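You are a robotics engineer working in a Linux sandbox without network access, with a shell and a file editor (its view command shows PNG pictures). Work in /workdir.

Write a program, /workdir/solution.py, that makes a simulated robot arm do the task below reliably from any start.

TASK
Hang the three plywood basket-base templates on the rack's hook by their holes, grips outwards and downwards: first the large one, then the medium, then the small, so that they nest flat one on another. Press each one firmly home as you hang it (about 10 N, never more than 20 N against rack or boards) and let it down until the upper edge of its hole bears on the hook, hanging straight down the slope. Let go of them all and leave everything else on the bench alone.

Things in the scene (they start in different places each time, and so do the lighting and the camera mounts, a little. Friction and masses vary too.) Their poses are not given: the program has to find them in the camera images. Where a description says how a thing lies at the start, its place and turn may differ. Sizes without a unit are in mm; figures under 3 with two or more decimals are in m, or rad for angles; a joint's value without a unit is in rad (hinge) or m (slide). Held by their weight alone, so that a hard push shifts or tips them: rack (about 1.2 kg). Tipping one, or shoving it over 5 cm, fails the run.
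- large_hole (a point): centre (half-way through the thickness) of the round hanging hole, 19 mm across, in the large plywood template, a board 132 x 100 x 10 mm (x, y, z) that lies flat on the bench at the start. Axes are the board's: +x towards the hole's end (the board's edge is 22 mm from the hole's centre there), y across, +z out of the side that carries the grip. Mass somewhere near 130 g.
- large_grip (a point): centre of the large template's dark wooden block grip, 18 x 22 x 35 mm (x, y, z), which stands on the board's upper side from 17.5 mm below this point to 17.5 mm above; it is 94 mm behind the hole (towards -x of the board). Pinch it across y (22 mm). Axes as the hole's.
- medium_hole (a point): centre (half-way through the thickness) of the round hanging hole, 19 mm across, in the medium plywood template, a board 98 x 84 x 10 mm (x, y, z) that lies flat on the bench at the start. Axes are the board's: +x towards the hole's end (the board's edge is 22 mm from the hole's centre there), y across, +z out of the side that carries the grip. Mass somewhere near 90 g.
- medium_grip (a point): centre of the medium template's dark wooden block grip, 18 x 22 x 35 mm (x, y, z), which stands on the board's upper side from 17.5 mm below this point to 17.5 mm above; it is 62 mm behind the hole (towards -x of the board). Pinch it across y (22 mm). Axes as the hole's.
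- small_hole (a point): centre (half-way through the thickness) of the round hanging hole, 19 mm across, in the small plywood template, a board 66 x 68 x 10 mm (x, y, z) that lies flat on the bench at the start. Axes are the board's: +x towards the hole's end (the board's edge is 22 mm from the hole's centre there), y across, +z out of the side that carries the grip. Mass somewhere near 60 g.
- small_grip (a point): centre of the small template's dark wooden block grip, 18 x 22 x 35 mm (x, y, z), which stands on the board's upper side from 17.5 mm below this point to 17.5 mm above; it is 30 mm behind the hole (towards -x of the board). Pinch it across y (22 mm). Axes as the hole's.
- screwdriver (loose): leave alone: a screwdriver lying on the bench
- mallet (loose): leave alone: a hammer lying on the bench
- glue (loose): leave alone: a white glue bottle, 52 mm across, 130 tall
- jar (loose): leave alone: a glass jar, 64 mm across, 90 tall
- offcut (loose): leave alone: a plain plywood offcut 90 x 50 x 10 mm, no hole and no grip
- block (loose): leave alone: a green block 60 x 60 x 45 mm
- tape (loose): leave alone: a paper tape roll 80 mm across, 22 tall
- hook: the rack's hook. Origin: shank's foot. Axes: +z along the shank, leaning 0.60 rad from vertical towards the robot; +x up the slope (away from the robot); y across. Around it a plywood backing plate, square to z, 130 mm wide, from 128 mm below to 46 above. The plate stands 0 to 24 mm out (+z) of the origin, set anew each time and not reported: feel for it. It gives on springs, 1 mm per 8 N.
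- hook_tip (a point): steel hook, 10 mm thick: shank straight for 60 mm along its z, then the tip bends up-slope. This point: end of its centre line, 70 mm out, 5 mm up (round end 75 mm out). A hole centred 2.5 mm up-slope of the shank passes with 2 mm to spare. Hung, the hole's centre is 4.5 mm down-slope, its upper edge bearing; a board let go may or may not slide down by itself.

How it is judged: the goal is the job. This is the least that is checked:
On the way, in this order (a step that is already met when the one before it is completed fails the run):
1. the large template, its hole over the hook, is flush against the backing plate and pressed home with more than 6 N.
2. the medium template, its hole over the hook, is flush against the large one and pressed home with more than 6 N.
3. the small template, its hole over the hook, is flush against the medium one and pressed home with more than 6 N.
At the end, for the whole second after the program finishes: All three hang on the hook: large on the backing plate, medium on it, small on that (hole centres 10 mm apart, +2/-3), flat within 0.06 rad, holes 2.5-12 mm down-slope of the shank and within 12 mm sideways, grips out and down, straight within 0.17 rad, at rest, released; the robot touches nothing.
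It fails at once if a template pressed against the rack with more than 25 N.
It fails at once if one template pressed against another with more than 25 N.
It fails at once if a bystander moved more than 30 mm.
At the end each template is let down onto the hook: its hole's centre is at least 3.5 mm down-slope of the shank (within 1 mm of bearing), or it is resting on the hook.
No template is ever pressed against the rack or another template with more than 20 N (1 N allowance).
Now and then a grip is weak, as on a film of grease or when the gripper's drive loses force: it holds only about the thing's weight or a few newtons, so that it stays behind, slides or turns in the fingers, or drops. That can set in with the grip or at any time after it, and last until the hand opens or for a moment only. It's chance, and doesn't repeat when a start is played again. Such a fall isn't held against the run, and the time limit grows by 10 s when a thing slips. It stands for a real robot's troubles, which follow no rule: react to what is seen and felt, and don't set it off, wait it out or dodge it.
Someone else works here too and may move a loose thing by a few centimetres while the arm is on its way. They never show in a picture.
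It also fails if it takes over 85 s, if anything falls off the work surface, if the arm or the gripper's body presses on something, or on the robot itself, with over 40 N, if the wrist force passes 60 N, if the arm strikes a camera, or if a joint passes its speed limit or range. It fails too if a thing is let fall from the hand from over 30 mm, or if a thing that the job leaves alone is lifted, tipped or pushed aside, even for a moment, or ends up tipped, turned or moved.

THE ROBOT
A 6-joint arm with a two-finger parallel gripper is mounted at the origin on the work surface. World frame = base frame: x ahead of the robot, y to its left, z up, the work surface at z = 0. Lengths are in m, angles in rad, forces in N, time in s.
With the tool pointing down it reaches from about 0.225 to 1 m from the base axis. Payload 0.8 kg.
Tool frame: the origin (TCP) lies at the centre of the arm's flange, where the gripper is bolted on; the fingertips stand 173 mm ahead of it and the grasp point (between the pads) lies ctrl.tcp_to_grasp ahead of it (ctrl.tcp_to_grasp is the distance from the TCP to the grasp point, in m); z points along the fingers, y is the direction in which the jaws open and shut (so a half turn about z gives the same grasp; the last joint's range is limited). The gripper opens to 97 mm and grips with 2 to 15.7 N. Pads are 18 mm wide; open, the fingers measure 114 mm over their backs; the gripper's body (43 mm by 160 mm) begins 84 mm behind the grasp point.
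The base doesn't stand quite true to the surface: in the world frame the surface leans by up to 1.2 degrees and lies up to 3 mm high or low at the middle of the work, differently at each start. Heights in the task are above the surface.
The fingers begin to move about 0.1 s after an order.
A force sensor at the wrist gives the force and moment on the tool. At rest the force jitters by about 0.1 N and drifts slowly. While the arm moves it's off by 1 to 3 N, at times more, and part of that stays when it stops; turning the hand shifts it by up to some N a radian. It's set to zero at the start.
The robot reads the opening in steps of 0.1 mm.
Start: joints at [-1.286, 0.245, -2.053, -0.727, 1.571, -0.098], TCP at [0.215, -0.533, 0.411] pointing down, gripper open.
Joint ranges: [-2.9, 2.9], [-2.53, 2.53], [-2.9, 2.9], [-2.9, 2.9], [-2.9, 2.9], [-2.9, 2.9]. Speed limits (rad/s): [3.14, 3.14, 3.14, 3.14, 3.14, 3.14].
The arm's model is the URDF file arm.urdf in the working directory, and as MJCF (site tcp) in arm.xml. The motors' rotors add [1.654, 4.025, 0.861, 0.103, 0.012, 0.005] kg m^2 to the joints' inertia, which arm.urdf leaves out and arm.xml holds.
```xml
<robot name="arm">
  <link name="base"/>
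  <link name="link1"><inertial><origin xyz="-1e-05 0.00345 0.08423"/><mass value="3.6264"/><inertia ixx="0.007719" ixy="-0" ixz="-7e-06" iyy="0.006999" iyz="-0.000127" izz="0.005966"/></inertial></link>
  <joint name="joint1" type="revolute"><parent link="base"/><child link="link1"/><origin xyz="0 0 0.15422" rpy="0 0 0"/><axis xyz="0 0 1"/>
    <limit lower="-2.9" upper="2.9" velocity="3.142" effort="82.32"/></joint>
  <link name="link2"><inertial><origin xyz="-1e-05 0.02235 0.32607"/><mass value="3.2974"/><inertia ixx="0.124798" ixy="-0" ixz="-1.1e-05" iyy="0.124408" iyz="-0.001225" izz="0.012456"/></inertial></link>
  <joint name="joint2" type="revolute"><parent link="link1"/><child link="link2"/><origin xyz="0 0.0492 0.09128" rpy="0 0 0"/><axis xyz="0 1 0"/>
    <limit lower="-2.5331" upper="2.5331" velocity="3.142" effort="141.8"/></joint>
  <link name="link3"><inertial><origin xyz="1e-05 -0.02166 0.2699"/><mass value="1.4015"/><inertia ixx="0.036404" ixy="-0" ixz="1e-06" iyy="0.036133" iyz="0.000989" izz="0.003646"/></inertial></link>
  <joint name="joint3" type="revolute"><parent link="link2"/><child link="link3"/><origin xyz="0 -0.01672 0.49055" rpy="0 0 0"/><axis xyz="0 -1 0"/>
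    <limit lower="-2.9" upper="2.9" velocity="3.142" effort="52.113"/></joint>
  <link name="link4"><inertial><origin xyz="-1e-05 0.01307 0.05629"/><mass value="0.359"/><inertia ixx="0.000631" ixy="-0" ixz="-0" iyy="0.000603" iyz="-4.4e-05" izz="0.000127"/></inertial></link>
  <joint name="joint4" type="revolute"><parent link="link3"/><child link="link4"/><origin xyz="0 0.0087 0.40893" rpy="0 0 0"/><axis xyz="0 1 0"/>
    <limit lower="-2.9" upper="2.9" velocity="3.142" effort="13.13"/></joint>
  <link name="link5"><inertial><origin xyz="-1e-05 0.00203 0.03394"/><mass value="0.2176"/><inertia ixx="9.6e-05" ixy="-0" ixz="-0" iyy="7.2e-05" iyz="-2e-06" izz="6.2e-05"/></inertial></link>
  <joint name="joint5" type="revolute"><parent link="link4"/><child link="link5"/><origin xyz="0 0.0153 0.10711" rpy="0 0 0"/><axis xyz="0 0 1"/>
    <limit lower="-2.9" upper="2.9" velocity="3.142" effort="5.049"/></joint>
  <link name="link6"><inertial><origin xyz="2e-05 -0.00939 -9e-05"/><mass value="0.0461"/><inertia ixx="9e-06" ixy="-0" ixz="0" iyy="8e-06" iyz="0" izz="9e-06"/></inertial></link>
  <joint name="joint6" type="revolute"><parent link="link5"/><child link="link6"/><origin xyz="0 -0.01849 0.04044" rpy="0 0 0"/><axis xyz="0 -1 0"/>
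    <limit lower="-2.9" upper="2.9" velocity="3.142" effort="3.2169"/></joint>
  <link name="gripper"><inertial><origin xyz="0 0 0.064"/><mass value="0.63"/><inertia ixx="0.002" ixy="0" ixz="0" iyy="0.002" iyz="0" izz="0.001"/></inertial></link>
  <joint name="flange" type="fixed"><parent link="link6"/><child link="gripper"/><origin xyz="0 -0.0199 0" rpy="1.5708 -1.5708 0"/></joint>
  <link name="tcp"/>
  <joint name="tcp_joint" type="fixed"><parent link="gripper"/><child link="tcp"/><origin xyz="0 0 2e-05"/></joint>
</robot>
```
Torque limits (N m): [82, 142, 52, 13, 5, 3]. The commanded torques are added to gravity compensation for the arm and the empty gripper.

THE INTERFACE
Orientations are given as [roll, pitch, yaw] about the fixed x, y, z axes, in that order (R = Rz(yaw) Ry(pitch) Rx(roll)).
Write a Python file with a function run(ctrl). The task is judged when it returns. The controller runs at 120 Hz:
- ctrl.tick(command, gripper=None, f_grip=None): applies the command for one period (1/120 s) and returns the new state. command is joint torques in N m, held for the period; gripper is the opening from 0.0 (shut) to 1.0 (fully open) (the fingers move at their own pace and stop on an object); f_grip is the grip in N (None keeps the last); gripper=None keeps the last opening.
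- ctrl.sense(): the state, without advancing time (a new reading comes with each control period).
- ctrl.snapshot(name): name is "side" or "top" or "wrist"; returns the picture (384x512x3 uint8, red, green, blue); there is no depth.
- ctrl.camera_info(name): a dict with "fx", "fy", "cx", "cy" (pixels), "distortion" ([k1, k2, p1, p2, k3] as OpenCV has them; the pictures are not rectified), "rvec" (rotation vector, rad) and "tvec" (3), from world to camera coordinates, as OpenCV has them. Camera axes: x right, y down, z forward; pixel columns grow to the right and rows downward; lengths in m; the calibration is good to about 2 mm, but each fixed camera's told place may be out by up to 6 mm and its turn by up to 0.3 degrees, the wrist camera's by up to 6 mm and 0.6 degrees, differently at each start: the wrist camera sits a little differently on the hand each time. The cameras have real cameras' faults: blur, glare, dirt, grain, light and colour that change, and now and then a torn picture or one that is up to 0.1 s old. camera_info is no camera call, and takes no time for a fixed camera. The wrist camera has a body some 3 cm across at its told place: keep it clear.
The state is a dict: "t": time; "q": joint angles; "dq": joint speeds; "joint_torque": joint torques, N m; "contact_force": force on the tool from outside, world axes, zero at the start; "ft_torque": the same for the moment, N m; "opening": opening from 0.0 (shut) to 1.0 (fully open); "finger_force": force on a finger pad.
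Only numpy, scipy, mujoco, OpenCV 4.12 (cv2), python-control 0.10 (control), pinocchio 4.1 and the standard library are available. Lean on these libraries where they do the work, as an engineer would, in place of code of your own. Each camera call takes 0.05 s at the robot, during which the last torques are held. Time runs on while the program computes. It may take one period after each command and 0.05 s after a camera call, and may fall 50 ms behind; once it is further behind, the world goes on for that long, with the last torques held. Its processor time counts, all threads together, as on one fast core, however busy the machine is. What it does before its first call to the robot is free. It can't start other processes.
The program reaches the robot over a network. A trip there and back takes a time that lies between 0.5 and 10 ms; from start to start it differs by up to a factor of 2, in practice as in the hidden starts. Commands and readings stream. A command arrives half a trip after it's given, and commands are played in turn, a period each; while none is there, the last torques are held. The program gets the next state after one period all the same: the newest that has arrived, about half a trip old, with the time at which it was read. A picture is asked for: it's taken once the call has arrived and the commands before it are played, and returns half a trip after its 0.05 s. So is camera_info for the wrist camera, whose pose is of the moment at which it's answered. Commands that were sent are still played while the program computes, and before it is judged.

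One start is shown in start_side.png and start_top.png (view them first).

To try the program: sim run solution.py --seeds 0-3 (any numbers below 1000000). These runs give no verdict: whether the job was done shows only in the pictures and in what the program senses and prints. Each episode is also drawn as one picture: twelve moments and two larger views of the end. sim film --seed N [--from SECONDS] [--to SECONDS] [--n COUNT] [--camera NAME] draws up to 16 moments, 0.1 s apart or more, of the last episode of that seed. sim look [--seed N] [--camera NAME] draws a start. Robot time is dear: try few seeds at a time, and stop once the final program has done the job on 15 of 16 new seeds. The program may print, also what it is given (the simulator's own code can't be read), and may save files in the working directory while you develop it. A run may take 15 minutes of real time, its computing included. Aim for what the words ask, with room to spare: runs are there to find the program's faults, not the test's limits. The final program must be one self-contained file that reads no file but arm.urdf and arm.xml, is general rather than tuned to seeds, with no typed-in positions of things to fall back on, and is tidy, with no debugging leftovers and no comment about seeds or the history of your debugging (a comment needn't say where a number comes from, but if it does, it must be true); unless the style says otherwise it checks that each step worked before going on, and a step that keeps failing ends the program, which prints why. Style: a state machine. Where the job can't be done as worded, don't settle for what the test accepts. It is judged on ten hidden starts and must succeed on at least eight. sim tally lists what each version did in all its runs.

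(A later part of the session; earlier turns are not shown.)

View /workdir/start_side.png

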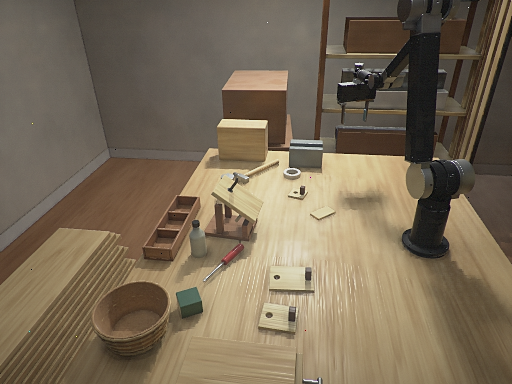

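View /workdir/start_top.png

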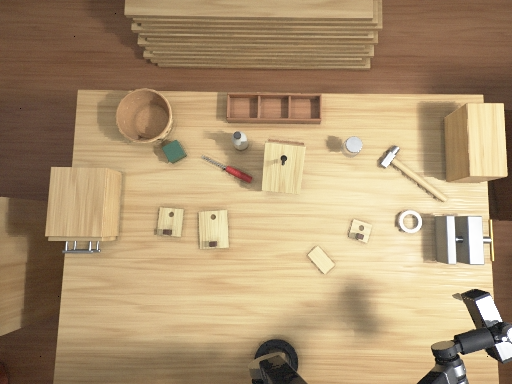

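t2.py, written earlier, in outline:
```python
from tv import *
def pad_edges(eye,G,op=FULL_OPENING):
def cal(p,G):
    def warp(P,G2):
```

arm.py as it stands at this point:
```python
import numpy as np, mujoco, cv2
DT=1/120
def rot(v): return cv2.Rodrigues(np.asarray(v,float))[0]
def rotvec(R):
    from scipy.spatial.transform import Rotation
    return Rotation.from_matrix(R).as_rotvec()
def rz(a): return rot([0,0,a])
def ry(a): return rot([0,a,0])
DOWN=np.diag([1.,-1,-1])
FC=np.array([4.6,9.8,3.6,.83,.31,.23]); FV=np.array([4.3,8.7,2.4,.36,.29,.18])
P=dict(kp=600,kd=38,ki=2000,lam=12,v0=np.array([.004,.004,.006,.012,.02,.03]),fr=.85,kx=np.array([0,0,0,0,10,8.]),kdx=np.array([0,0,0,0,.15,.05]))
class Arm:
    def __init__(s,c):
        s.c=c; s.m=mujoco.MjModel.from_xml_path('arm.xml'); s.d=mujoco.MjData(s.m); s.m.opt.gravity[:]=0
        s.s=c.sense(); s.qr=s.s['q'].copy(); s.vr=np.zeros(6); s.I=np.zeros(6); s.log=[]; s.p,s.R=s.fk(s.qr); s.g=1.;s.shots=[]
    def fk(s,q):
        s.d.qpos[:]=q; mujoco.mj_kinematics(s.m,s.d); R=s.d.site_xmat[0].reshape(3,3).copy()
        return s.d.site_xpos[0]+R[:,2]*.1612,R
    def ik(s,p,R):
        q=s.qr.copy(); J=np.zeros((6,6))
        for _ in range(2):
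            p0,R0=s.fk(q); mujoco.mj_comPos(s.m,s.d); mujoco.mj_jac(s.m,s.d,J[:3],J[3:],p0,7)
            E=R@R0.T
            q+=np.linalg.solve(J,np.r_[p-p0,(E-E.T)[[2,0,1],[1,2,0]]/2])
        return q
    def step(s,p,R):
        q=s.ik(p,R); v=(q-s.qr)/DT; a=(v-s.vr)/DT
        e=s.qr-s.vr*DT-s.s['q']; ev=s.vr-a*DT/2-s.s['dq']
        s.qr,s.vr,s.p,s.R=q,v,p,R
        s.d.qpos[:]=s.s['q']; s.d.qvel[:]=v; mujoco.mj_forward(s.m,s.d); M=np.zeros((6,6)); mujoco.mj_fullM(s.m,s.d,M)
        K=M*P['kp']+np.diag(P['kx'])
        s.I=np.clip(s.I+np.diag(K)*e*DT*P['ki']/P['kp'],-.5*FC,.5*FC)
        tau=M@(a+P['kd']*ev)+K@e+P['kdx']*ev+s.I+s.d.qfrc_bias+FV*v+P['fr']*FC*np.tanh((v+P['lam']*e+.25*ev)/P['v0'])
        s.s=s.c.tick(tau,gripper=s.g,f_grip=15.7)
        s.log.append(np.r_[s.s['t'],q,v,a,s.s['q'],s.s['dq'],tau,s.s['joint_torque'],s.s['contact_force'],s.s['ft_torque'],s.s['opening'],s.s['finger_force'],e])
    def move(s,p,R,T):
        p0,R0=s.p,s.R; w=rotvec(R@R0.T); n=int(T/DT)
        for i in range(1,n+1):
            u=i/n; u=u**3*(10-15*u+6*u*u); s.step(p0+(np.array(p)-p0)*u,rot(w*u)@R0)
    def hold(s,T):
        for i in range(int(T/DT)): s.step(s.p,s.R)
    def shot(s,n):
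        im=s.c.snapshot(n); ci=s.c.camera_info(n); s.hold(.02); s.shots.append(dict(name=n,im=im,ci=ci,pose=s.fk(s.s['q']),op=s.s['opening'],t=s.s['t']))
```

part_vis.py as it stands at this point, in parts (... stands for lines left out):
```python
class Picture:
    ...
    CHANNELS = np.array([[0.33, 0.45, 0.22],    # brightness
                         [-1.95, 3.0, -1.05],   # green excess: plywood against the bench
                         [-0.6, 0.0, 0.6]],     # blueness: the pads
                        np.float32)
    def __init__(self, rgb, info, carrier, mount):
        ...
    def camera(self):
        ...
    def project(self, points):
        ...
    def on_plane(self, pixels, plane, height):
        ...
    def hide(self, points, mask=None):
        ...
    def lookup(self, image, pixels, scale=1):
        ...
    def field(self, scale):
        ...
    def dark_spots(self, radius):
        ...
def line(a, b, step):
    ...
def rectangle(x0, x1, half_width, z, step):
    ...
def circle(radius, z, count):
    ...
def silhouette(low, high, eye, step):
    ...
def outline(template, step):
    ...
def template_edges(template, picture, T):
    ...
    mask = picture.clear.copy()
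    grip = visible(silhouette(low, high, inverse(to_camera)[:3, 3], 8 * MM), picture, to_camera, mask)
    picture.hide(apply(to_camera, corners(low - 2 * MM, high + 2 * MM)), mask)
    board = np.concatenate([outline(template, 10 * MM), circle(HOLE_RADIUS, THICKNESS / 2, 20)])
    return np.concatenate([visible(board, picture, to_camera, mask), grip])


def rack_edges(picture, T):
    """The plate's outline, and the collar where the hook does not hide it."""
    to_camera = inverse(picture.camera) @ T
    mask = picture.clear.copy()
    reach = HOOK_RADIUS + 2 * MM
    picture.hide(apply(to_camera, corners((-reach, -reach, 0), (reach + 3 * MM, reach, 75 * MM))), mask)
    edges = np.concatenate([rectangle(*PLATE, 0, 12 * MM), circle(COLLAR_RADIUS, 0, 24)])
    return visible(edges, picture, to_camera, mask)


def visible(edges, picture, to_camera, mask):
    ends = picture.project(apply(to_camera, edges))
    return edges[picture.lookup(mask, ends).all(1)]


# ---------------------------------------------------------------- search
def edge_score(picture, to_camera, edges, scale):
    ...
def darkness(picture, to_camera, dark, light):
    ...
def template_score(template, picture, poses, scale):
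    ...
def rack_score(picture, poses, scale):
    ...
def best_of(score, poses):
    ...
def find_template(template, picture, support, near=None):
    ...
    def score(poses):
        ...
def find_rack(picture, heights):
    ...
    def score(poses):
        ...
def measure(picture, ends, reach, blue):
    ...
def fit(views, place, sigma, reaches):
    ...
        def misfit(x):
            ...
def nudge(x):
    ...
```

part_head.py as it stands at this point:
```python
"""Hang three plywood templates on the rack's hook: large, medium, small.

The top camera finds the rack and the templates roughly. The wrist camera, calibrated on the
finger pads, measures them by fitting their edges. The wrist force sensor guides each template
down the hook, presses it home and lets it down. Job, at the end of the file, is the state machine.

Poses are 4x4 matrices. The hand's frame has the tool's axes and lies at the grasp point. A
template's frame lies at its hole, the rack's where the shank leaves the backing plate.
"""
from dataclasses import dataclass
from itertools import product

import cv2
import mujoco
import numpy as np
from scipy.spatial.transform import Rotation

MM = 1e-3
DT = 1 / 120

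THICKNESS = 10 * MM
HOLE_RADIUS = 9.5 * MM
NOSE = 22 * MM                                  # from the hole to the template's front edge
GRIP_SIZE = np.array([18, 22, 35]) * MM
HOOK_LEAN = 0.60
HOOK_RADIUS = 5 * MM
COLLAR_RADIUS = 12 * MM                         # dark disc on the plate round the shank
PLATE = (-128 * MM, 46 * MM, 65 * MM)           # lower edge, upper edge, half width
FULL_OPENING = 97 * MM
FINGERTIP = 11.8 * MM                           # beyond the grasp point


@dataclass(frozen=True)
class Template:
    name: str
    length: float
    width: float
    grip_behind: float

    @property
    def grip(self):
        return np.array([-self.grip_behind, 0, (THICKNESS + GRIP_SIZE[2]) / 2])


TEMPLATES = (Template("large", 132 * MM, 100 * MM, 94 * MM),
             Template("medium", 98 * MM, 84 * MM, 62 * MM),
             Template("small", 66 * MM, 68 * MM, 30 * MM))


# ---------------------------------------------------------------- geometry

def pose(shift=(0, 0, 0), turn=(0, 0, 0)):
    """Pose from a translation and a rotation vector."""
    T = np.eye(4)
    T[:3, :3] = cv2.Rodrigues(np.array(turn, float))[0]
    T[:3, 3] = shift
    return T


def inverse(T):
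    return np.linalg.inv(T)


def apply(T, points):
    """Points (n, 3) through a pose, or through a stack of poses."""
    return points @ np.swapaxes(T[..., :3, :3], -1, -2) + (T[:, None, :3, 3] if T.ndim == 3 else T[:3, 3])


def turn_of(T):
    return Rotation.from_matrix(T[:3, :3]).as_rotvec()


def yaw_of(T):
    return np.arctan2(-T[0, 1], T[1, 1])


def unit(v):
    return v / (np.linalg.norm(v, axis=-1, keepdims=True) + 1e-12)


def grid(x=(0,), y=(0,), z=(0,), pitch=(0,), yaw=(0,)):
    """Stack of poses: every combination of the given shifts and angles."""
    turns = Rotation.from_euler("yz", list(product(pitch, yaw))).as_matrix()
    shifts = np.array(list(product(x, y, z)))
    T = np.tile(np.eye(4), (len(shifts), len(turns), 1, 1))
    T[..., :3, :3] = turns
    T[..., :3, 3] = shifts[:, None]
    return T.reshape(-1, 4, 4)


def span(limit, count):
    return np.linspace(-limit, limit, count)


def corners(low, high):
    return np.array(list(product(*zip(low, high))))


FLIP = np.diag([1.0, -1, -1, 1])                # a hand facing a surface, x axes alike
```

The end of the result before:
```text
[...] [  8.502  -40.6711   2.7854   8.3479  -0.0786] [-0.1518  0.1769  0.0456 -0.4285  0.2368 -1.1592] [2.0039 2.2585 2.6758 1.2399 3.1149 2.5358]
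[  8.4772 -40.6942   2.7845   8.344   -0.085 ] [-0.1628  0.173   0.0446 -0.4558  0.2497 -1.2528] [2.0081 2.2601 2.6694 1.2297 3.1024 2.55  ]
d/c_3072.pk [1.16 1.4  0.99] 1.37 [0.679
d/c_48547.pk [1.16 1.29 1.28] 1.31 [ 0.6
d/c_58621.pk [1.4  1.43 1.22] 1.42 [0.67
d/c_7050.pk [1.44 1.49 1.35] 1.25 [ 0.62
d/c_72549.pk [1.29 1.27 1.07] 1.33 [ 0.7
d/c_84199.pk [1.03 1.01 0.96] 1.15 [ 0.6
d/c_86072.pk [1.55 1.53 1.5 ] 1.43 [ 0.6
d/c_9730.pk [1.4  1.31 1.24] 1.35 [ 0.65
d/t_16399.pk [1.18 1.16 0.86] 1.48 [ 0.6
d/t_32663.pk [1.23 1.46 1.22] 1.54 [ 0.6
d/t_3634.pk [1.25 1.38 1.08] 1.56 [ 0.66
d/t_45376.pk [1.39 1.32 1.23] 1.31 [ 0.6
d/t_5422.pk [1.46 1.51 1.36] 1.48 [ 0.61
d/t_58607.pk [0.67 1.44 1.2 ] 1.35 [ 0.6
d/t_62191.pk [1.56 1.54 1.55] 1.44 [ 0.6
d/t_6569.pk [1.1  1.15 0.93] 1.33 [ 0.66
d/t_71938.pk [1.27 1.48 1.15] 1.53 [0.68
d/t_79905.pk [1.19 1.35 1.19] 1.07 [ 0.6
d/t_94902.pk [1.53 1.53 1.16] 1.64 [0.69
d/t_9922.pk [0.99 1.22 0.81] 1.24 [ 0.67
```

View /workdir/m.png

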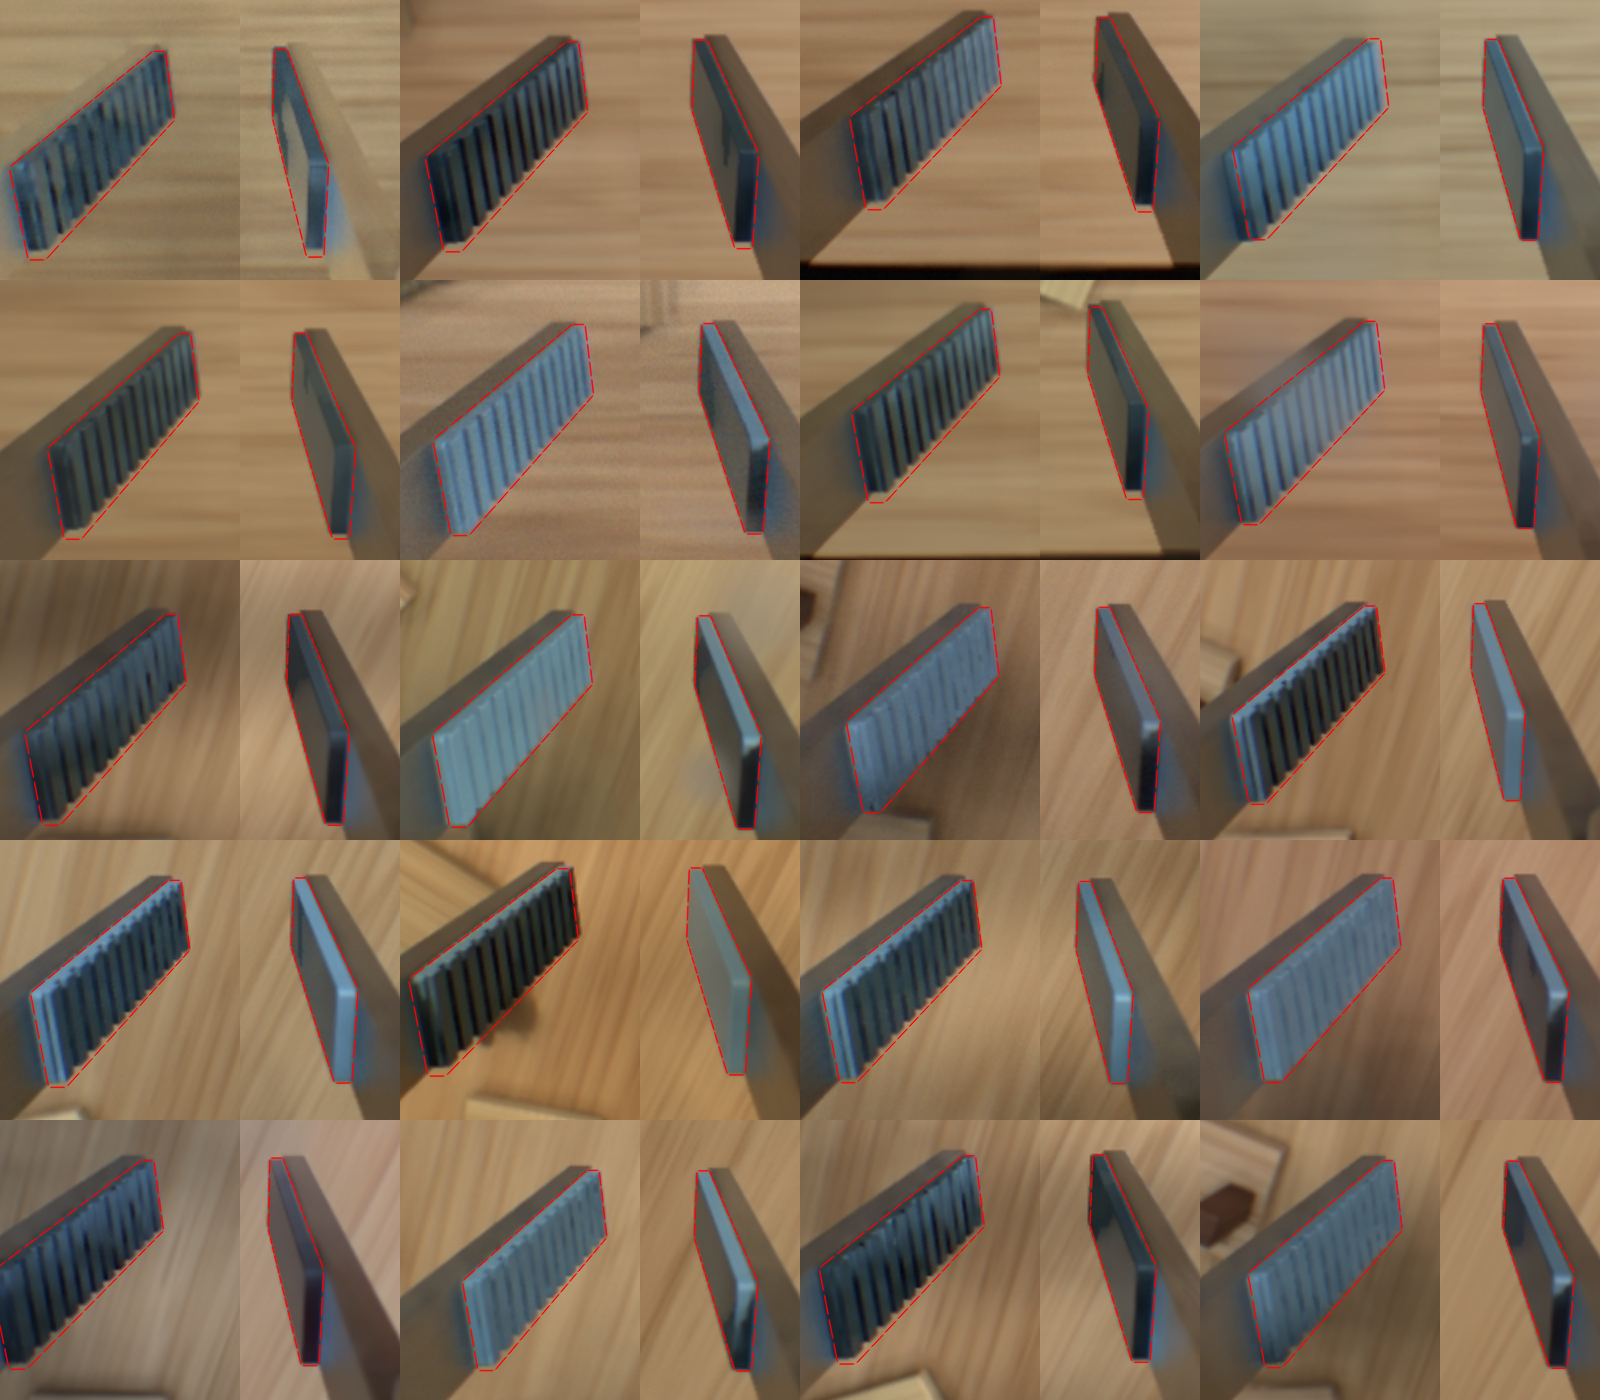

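```bash
cd /workdir; (cat part_head.py part_vis.py; sed 's/^def rotvec(R):/def rotvec(R):/' arm.py; cat <<'E'
import pickle,zlib
def run(c):
    a=Arm(c)
    for n in ['top','wrist']: a.shot(n)
    s=a.shots[0]; a.c.tick(np.zeros(6))
    v,T=find_rack(Picture(s['im'],s['ci'],np.eye(4),inverse(pose(s['ci']['tvec'],s['ci']['rvec']))),np.arange(.1,.22,.03))
    a.s=a.c.tick(np.zeros(6))
    for k,(dist,tilt,roll,yaw) in enumerate([(.19,0,0,0),(.12,0,0,0),(.19,.55,0,0),(.19,.1,.45,0),(.19,.1,-.45,0),(.19,.3,0,.9),(.19,.3,0,-.9)]):
        H=T@pose((-.04,0,0))@pose(turn=(roll,tilt,0))@pose(turn=(0,0,yaw))@pose((-.03,.02,dist))@FLIP
        a.move(H[:3,3],H[:3,:3],1.5 if k in(0,6) else 1.); a.hold(.25); a.shot('wrist')
    k=zlib.crc32(a.shots[0]['ci']['tvec'].tobytes())%100000
    pickle.dump((T,a.shots),open(f'd/h_{k}.pk','wb'))
E
) > probe.py; sim run probe.py --seeds 21-23 | grep -v drawn
cat > t3.py <<'E'
from t2 import *
G=np.array([8.5,-40.7,2.8,8.35,0])*MM
I=[]
for f in sorted(glob.glob('d/h_*')):
    T,S=pickle.load(open(f,'rb')); P=[mk(s) for s in S[2:]]; m0=P[0].mount.copy()
    ms=[cal(p,G)[0] for p in P]
    X=np.array([np.r_[(m[:3,3]-m0[:3,3]),turn_of(m@inverse(m0))] for m in ms])*1e3; print('pads',X.mean(0),X.std(0))
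    Ts=[]
    lean=pose(turn=(0,-HOOK_LEAN,0))
    for p in P:
        p.mount=ms[0]
        for sg in(-1,1): p.hide(apply(inverse(p.mount),corners((-.012,sg*.046,-.07),(.012,sg*.062,.014))))
        v,T1=find_rack(p,np.arange(.1,.22,.015)); L=T1@inverse(lean)
        x,q=fit([(p,rack_edges(p,T1),False)],lambda x:[inverse(p.camera)@L@nudge(x)@lean],[.01,.01,.01,.012,.012,.1],[6,4,2,2])
        T1=L@nudge(x)@lean; Ts.append(T1); print(round(v,2),T1[:3,3]*1e3,turn_of(T1@inverse(lean)),np.round(q,2))
    T1=Ts[0];m1=ms[0]
    V=[(p,rack_edges(p,T1),False) for p in P]
    x,q=fit(V,lambda x:[inverse(p.carrier@m1@nudge(x[6:]))@T1@nudge(x) for p in P],[.01]*3+[.03]*3+[.01]*3+[.02]*3,[6,4,3,2,2])
    m=m1@nudge(x[6:]);T1=T1@nudge(x); print('joint',(m[:3,3]-m0[:3,3])*1e3,turn_of(m@inverse(m0))*1e3,np.round(q,2),T1[:3,3]*1e3,turn_of(T1@inverse(lean)))
    for p,s in list(zip(P,S[2:]))[:4]:
        p.mount=m; im=canvas(p,s['im'],2); draw(im,p,T1,rack_edges(p,T1)); I.append(im[:600,270:770])
    # collar radius and plate edge residuals
    for nm,E in [('collar',lambda E:E[np.linalg.norm(E.mean(1),axis=1)<.02]),('top',lambda E:E[E[:,:,0].min(1)>.0459]),('bot',lambda E:E[E[:,:,0].max(1)<-.1279]),('side',lambda E:E[abs(E[:,:,1]).min(1)>.0649])]:
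        o=[]
        for p in P:
            e=E(rack_edges(p,T1))
            if not len(e): continue
            pt,n,w=measure(p,p.project(apply(inverse(p.camera)@T1,e.reshape(-1,3))).reshape(-1,2,2),3,False); Q=p.on_plane(pt,T1,0)
            o.append(np.median({'collar':np.linalg.norm(Q,axis=1),'top':Q[:,0],'bot':Q[:,0],'side':abs(Q[:,1])}[nm])*1e3)
        print(nm,np.round(o,2))
tile(I,4,'m.png')
E
OMP_NUM_THREADS=1 python t3.py
```

View /workdir/m.png

```text
seed 21: ran (11.8 s, 0.12 s of it while the program computed)
  peaks (forces smoothed over 0.04 s; joint_speed as a share of its limit): {'wrist_N': 1.2, 'joint_speed': 0.78}
seed 22: ran (11.79 s, 0.12 s of it while the program computed)
  peaks (forces smoothed over 0.04 s; joint_speed as a share of its limit): {'wrist_N': 1.03, 'joint_speed': 0.8}
seed 23: ran (11.78 s, 0.11 s of it while the program computed)
  peaks (forces smoothed over 0.04 s; joint_speed as a share of its limit): {'wrist_N': 1.05, 'joint_speed': 0.81}
3 run
pads [-2.7096 -0.5853 -0.1471  2.4193 -0.6277 -1.1289] [0.1823 0.2465 0.9954 1.0563 1.3424 1.9341]
1.52 [710.7978  14.5481 155.778 ] [ 0.0088  0.0062 -0.0974] [0.95]
1.42 [711.2612  14.7918 155.0883] [ 0.0112  0.0126 -0.0945] [0.92]
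1.23 [713.1101  14.411  154.5096] [-0.0021  0.0217 -0.1092] [0.82]
1.44 [709.8053  10.7556 157.5145] [ 0.009   0.0021 -0.1039] [0.83]
1.32 [711.0621  16.7969 156.8794] [ 0.0048  0.0094 -0.1002] [0.9]
1.45 [713.8854  14.6763 157.0437] [ 0.0123  0.0266 -0.0992] [0.87]
1.46 [712.4919  14.6557 156.0099] [-0.0039  0.031  -0.1064] [0.8]
joint [-2.5588 -0.458   3.0232] [ 5.0048 -0.5399  2.5121] [0.93 0.89 0.65 0.78 0.81 0.85 0.82] [714.7637  14.5583 150.3811] [ 0.0195  0.0368 -0.1007]
collar [11.45 11.67 13.29 12.   10.86 10.1  13.61]
top [46.15 46.09 44.46 45.85 46.38 48.24 46.99]
bot [-128.31 -127.91 -128.61 -128.27 -130.09 -128.73 -131.  ]
side [64.88 64.76 64.89 65.56 66.06 66.3  65.77]
pads [ 0.1531 -0.9037  3.2421  3.1117  1.9267 -2.1165] [0.1522 0.2323 0.8365 1.3552 1.4657 1.7981]
1.34 [642.3711 -25.8033 162.1909] [ 0.0015  0.0125 -0.0998] [0.92]
1.36 [642.7728 -25.8326 162.0101] [ 0.0034  0.0114 -0.0976] [0.9]
1.19 [641.7916 -25.6918 161.4451] [-0.0007  0.0076 -0.1047] [0.87]
1.38 [640.1074 -29.1083 164.6818] [ 0.0183 -0.0071 -0.0881] [0.81]
1.2 [641.3606 -25.5549 163.051 ] [ 0.004  -0.0042 -0.101 ] [0.83]
1.24 [642.5179 -27.1424 161.6849] [ 0.0064  0.0065 -0.0989] [0.81]
1.26 [643.4229 -24.7399 162.2946] [-0.0039  0.0191 -0.1053] [0.89]
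joint [0.468  0.0782 2.1127] [ 5.9383  4.7272 -2.2417] [0.85 0.87 0.82 0.84 0.81 0.75 0.85] [643.2308 -25.977  163.5436] [-0.0036  0.0084 -0.1049]
collar [11.06 11.32 11.21 10.72 12.53 12.24 12.76]
top [46.21 46.05 45.68 46.12 44.13 45.8  45.76]
bot [-129.26 -128.84 -127.65 -128.66 -129.29 -128.59 -129.3 ]
side [64.79 64.8  64.82 64.62 65.05 64.12 64.64]
pads [ 1.3283 -1.2566 -2.8366 -0.208  -1.0233  2.2901] [0.1505 0.2823 0.2193 1.5842 0.6694 1.9826]
1.32 [640.8315 -55.1929 151.6218] [-0.0034  0.0106  0.0834] [0.82]
1.24 [642.0169 -54.7476 150.1073] [-0.0029  0.0209  0.0875] [0.81]
1.08 [639.9399 -55.6637 148.0929] [-0.0074  0.0004  0.0822] [0.87]
1.33 [639.8492 -59.9081 153.188 ] [ 0.0157 -0.0049  0.0936] [0.76]
1.28 [641.5339 -55.4415 151.0298] [0.0159 0.0116 0.1018] [0.89]
1.17 [639.7807 -55.1635 149.8057] [-0.0001 -0.0073  0.0873] [0.84]
1.17 [639.8014 -55.7008 149.4316] [-0.0041 -0.0036  0.084 ] [0.87]
joint [ 1.7868 -0.026  -5.6737] [ 4.6657 -4.8997 -1.1546] [0.77 0.66 0.83 0.75 0.65 0.67 0.79] [638.778  -55.0218 152.9847] [-0.0143  0.0023  0.0824]
collar [10.75 10.88 10.66 10.91 10.93 10.78 10.98]
top [46.21 46.03 46.34 46.33 46.91 45.6  45.36]
bot [-129.03 -128.73 -127.03 -128.31 -126.57 -125.77 -126.34]
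side [64.99 64.92 64.73 64.58 64.42 63.76 64.28]
```

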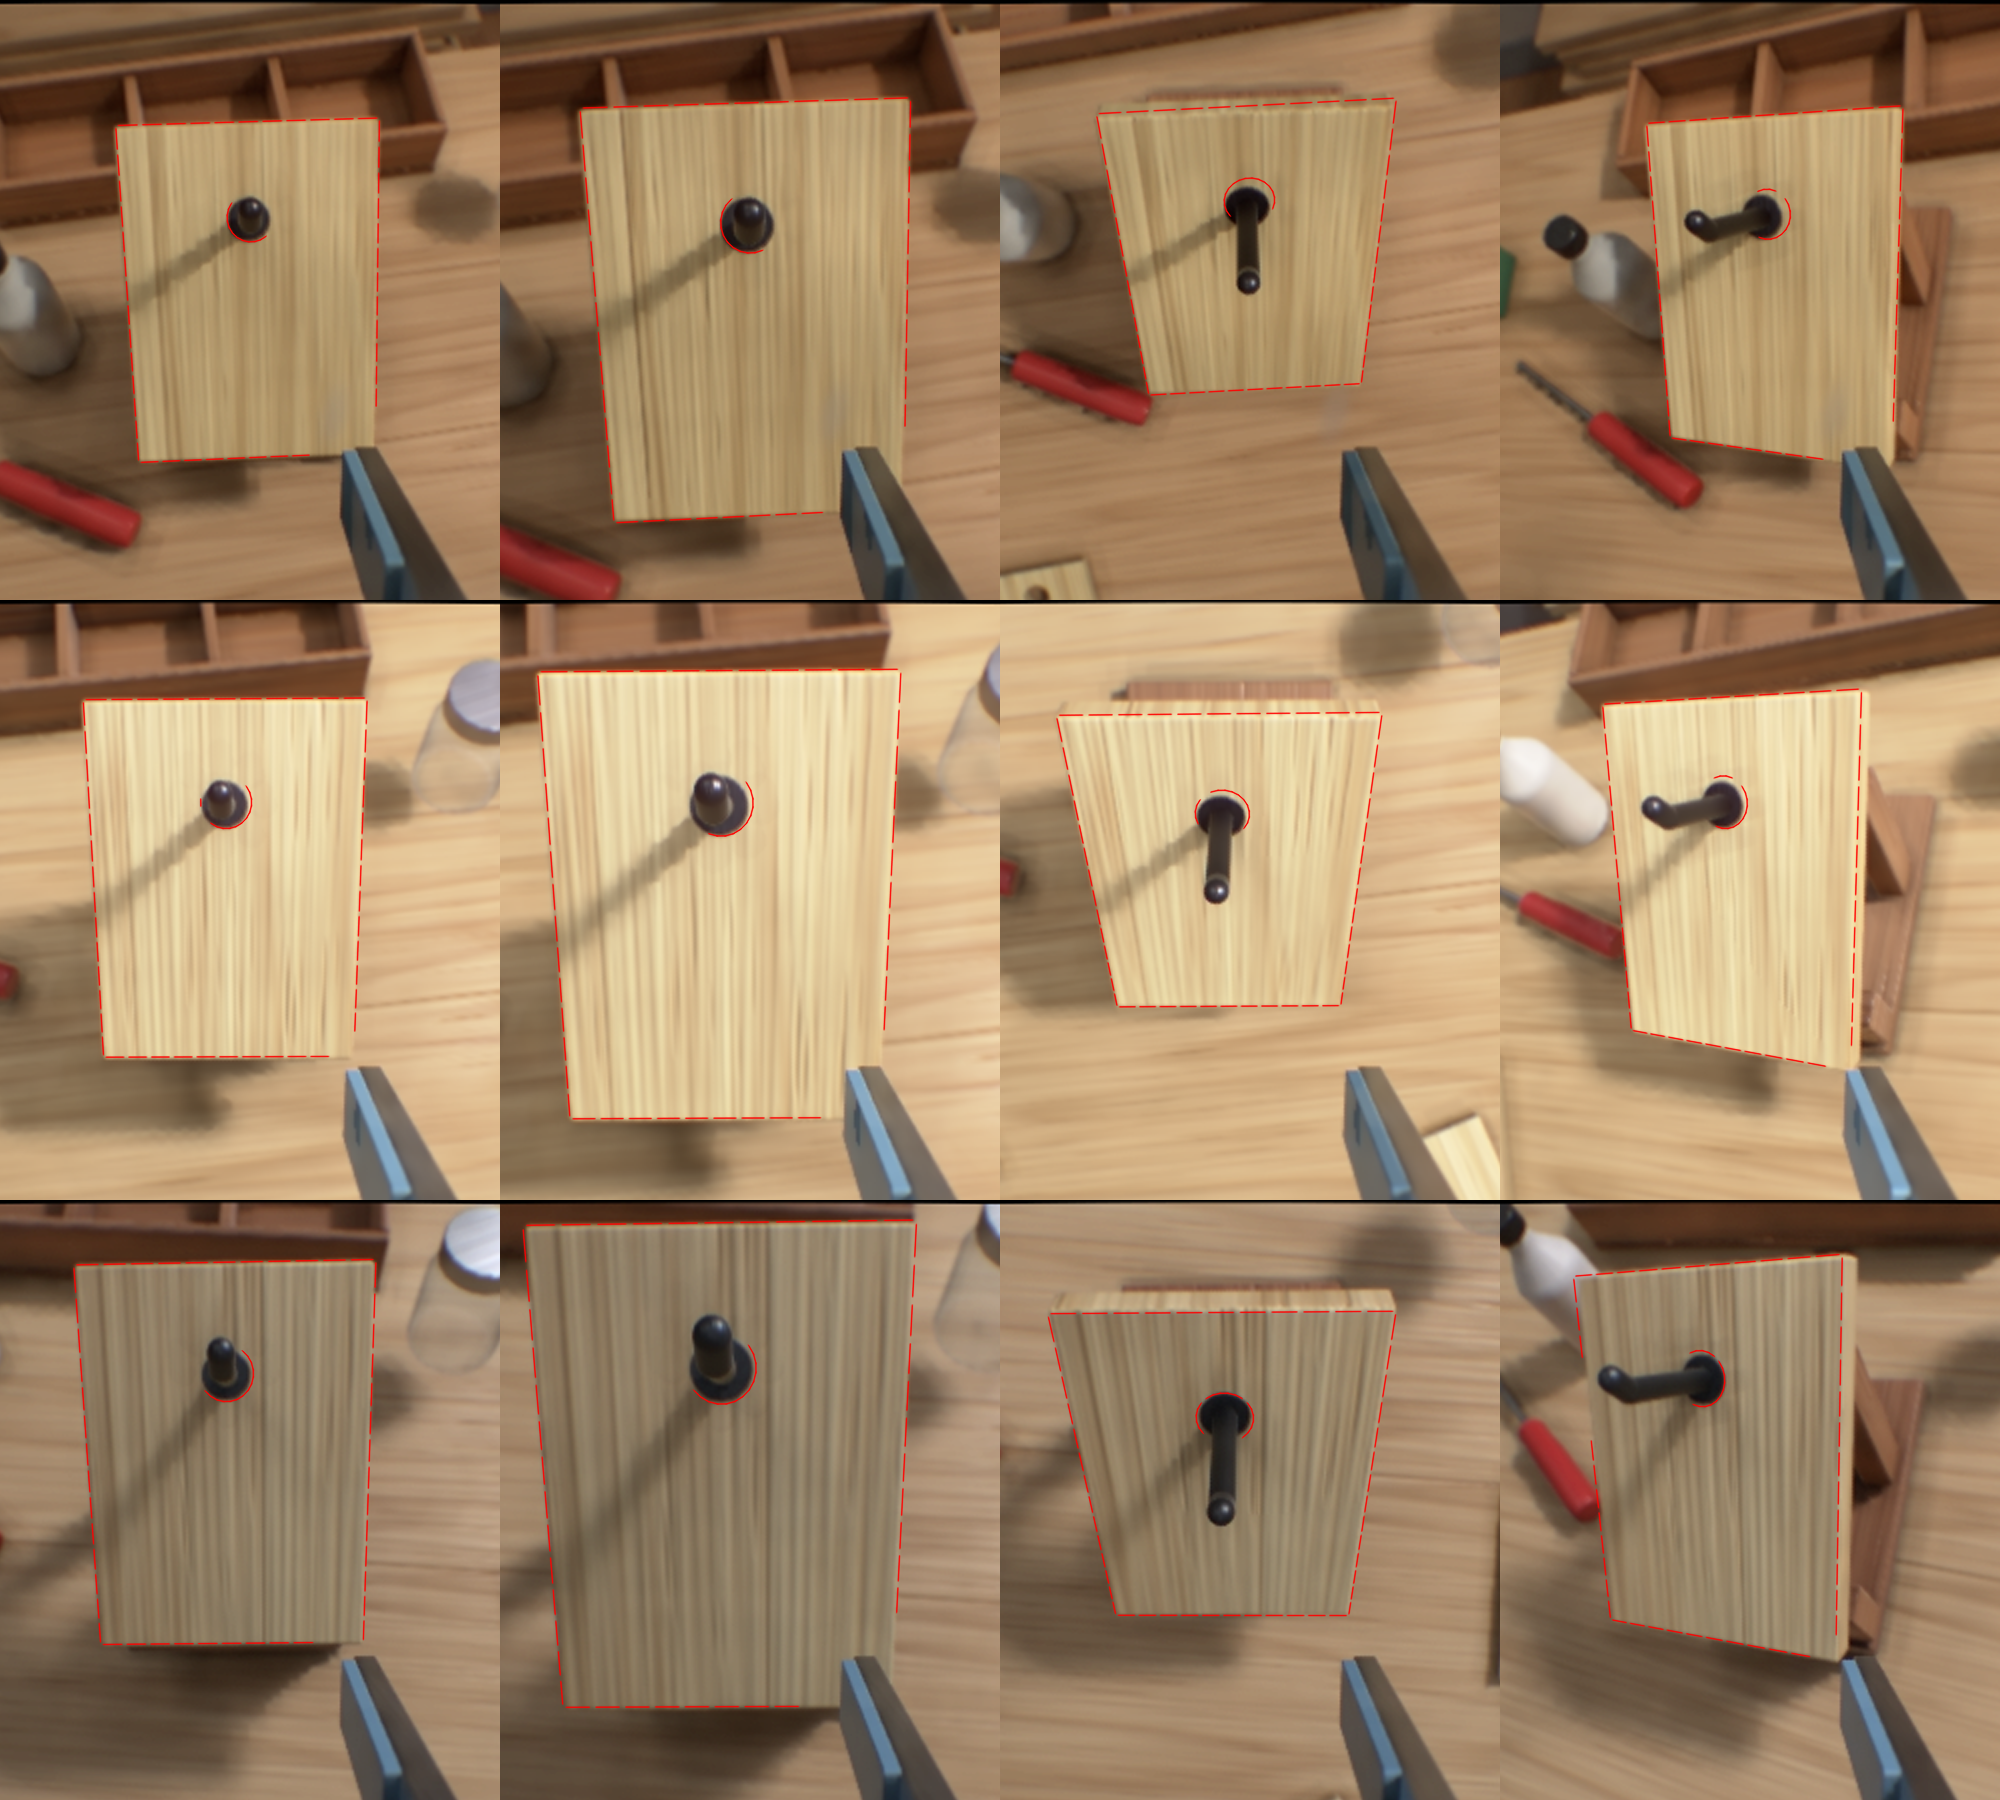

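```bash
cd /workdir; sed -i 's/^COLLAR_RADIUS = 12/COLLAR_RADIUS = 11/' part_head.py; python - <<'E'
s=open('part_vis.py').read()
old=s[s.index('def rack_edges'):s.index('def visible')]
s=s.replace(old,'''def plate_edges(picture, T):
    """The plate's outline where it stands against the background, and the collar beside the hook."""
    to_camera = inverse(picture.camera) @ T
    eye = inverse(to_camera)[:3, 3]
    edges = silhouette(np.array([PLATE[0], -PLATE[2], -THICKNESS]), np.array([PLATE[1], PLATE[2], 0]), eye, 12 * MM)
    edges = edges[(edges[..., 2] == 0).all(1)]
    mask = picture.clear.copy()
    reach = HOOK_RADIUS + 1.5 * MM
    picture.hide(apply(to_camera, corners((-reach, -reach, 0), (reach + 3 * MM, reach, 75 * MM))), mask)
    return visible(np.concatenate([edges, circle(COLLAR_RADIUS, 0, 24)]), picture, to_camera, mask)


def hook_edges(picture, T):
    """The outline of the hook's round end and of the shank's outer part; T is at the hook's tip."""
    to_camera = inverse(picture.camera) @ T
    sight = unit(inverse(to_camera)[:3, 3])
    bend, lower = HOOK_BEND - HOOK_TIP, HOOK_BEND - HOOK_TIP - (0, 0, 16 * MM)
    across = unit(np.cross(sight, bend))
    outwards = np.cross(sight, across)
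    rim = circle(HOOK_RADIUS, 0, 16)
    edges = [rim[rim[:, :, 0].mean(1) > -MM] @ np.array([outwards, across, sight])]
    side = unit(np.cross(sight, (0, 0, 1))) * HOOK_RADIUS
    edges += [line(bend + sign * side, lower + sign * side, 8 * MM) for sign in (-1, 1)]
    return visible(np.concatenate(edges), picture, to_camera, picture.clear)


''')
open('part_vis.py','w').write(s)
s=open('part_head.py').read()
s=s.replace("COLLAR_RADIUS =","HOOK_BEND = np.array([0, 0, 60]) * MM\nHOOK_TIP = np.array([5, 0, 70]) * MM\nCOLLAR_RADIUS =")
open('part_head.py','w').write(s)
E
cat > t3.py <<'E'
from t2 import *
G=np.array([8.5,-40.7,2.8,8.35,0])*MM
I=[]
for f in sorted(glob.glob('d/h_*')):
    T,S=pickle.load(open(f,'rb')); P=[mk(s) for s in S[2:]]; m0=P[0].mount.copy()
    ms=[cal(p,G)[0] for p in P]
    X=np.array([np.r_[(m[:3,3]-m0[:3,3]),turn_of(m@inverse(m0))] for m in ms])*1e3; print('pads',X.mean(0),X.std(0))
    lean=pose(turn=(0,-HOOK_LEAN,0))
    for p in P:
        p.mount=ms[0]
        for sg in(-1,1): p.hide(apply(inverse(p.mount),corners((-.012,sg*.046,-.07),(.012,sg*.062,.014))))
    p=P[0]
    v,T1=find_rack(p,np.arange(.1,.22,.015)); L=T1@inverse(lean)
    x,q=fit([(p,plate_edges(p,T1),False)],lambda x:[inverse(p.camera)@L@nudge(x)@lean],[.01,.01,.01,.012,.012,.1],[6,4,2,2])
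    T1=L@nudge(x)@lean; m1=ms[0]
    ds=np.arange(-4,29)*MM
    sc=sum(edge_score(p,inverse(p.camera)@T1@pose(HOOK_TIP)@grid(z=-ds),hook_edges(p,T1@pose(HOOK_TIP)),2) for p in P[2:]); d=ds[sc.argmax()]
    for rep in range(2):
        tip=pose(HOOK_TIP-(0,0,d))
        V=[(p,plate_edges(p,T1),False) for p in P]+[(p,hook_edges(p,T1@tip),False) for p in P]
        def place(x):
            A=[inverse(p.carrier@m1@nudge(x[6:]))@T1@nudge(x) for p in P]; return A+[a@tip@pose((0,0,-x[12])) for a in A]
        x,q=fit(V,place,[.01]*3+[.03]*3+[.01]*3+[.02]*3+[.005],[6,4,3,2,2])
        m=m1=m1@nudge(x[6:]);T1=T1@nudge(x);d+=x[12]
        for p in P:p.mount=m
    print('joint',(m[:3,3]-m0[:3,3])*1e3,turn_of(m@inverse(m0))*1e3,np.round(q,2),T1[:3,3]*1e3,turn_of(T1@inverse(lean)),d,(T1@pose((0,0,-d)))[2,3])
    for p,s in list(zip(P,S[2:])):
        im=canvas(p,s['im'],5); draw(im,p,T1,plate_edges(p,T1),5);tp=T1@pose(HOOK_TIP-(0,0,d)); draw(im,p,tp,hook_edges(p,tp),5,(0,255,0))
        u,v=(p.project(apply(inverse(p.camera)@T1,np.array([0,0,.03])))*5).astype(int); I.append(im[v-160:v+160,u-140:u+140])
tile(I,7,'m.png')
E
OMP_NUM_THREADS=1 python t3.py
```

View /workdir/m.png

```text
pads [-2.7096 -0.5853 -0.1471  2.4193 -0.6277 -1.1289] [0.1823 0.2465 0.9954 1.0563 1.3424 1.9341]
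joint [-3.2312  0.6296 -0.4475] [7.4679 0.8607 0.8025] [0.96 0.96 0.94 0.96 0.85 0.94 0.88 0.77 0.77 1.   1.   1.   1.   0.69] [711.5828  15.6015 153.5193] [-0.0134  0.0093 -0.1163] 0.005623189991858948 0.14885182627502502
pads [ 0.1531 -0.9037  3.2421  3.1117  1.9267 -2.1165] [0.1522 0.2323 0.8365 1.3552 1.4657 1.7981]
joint [-0.2422 -0.2792  1.8236] [ 5.9198  6.3433 -7.3561] [0.98 0.92 0.98 0.89 0.85 0.94 0.96 0.92 0.77 1.   1.   1.   0.92 0.85] [641.4857 -25.0677 164.3149] [-0.0142 -0.0137 -0.1022] 0.013275797982565533 0.15346831250518408
pads [ 1.3283 -1.2566 -2.8366 -0.208  -1.0233  2.2901] [0.1505 0.2823 0.2193 1.5842 0.6694 1.9826]
joint [ 1.809   0.1365 -3.576 ] [ 3.9349 -4.5374  6.1725] [0.97 0.91 0.91 0.8  0.68 0.84 0.96 0.92 0.85 1.   1.   0.92 0.92 0.85] [639.8612 -55.3971 151.5254] [-0.0055  0.0019  0.0798] 0.0037078873545818344 0.14846066724008833
```

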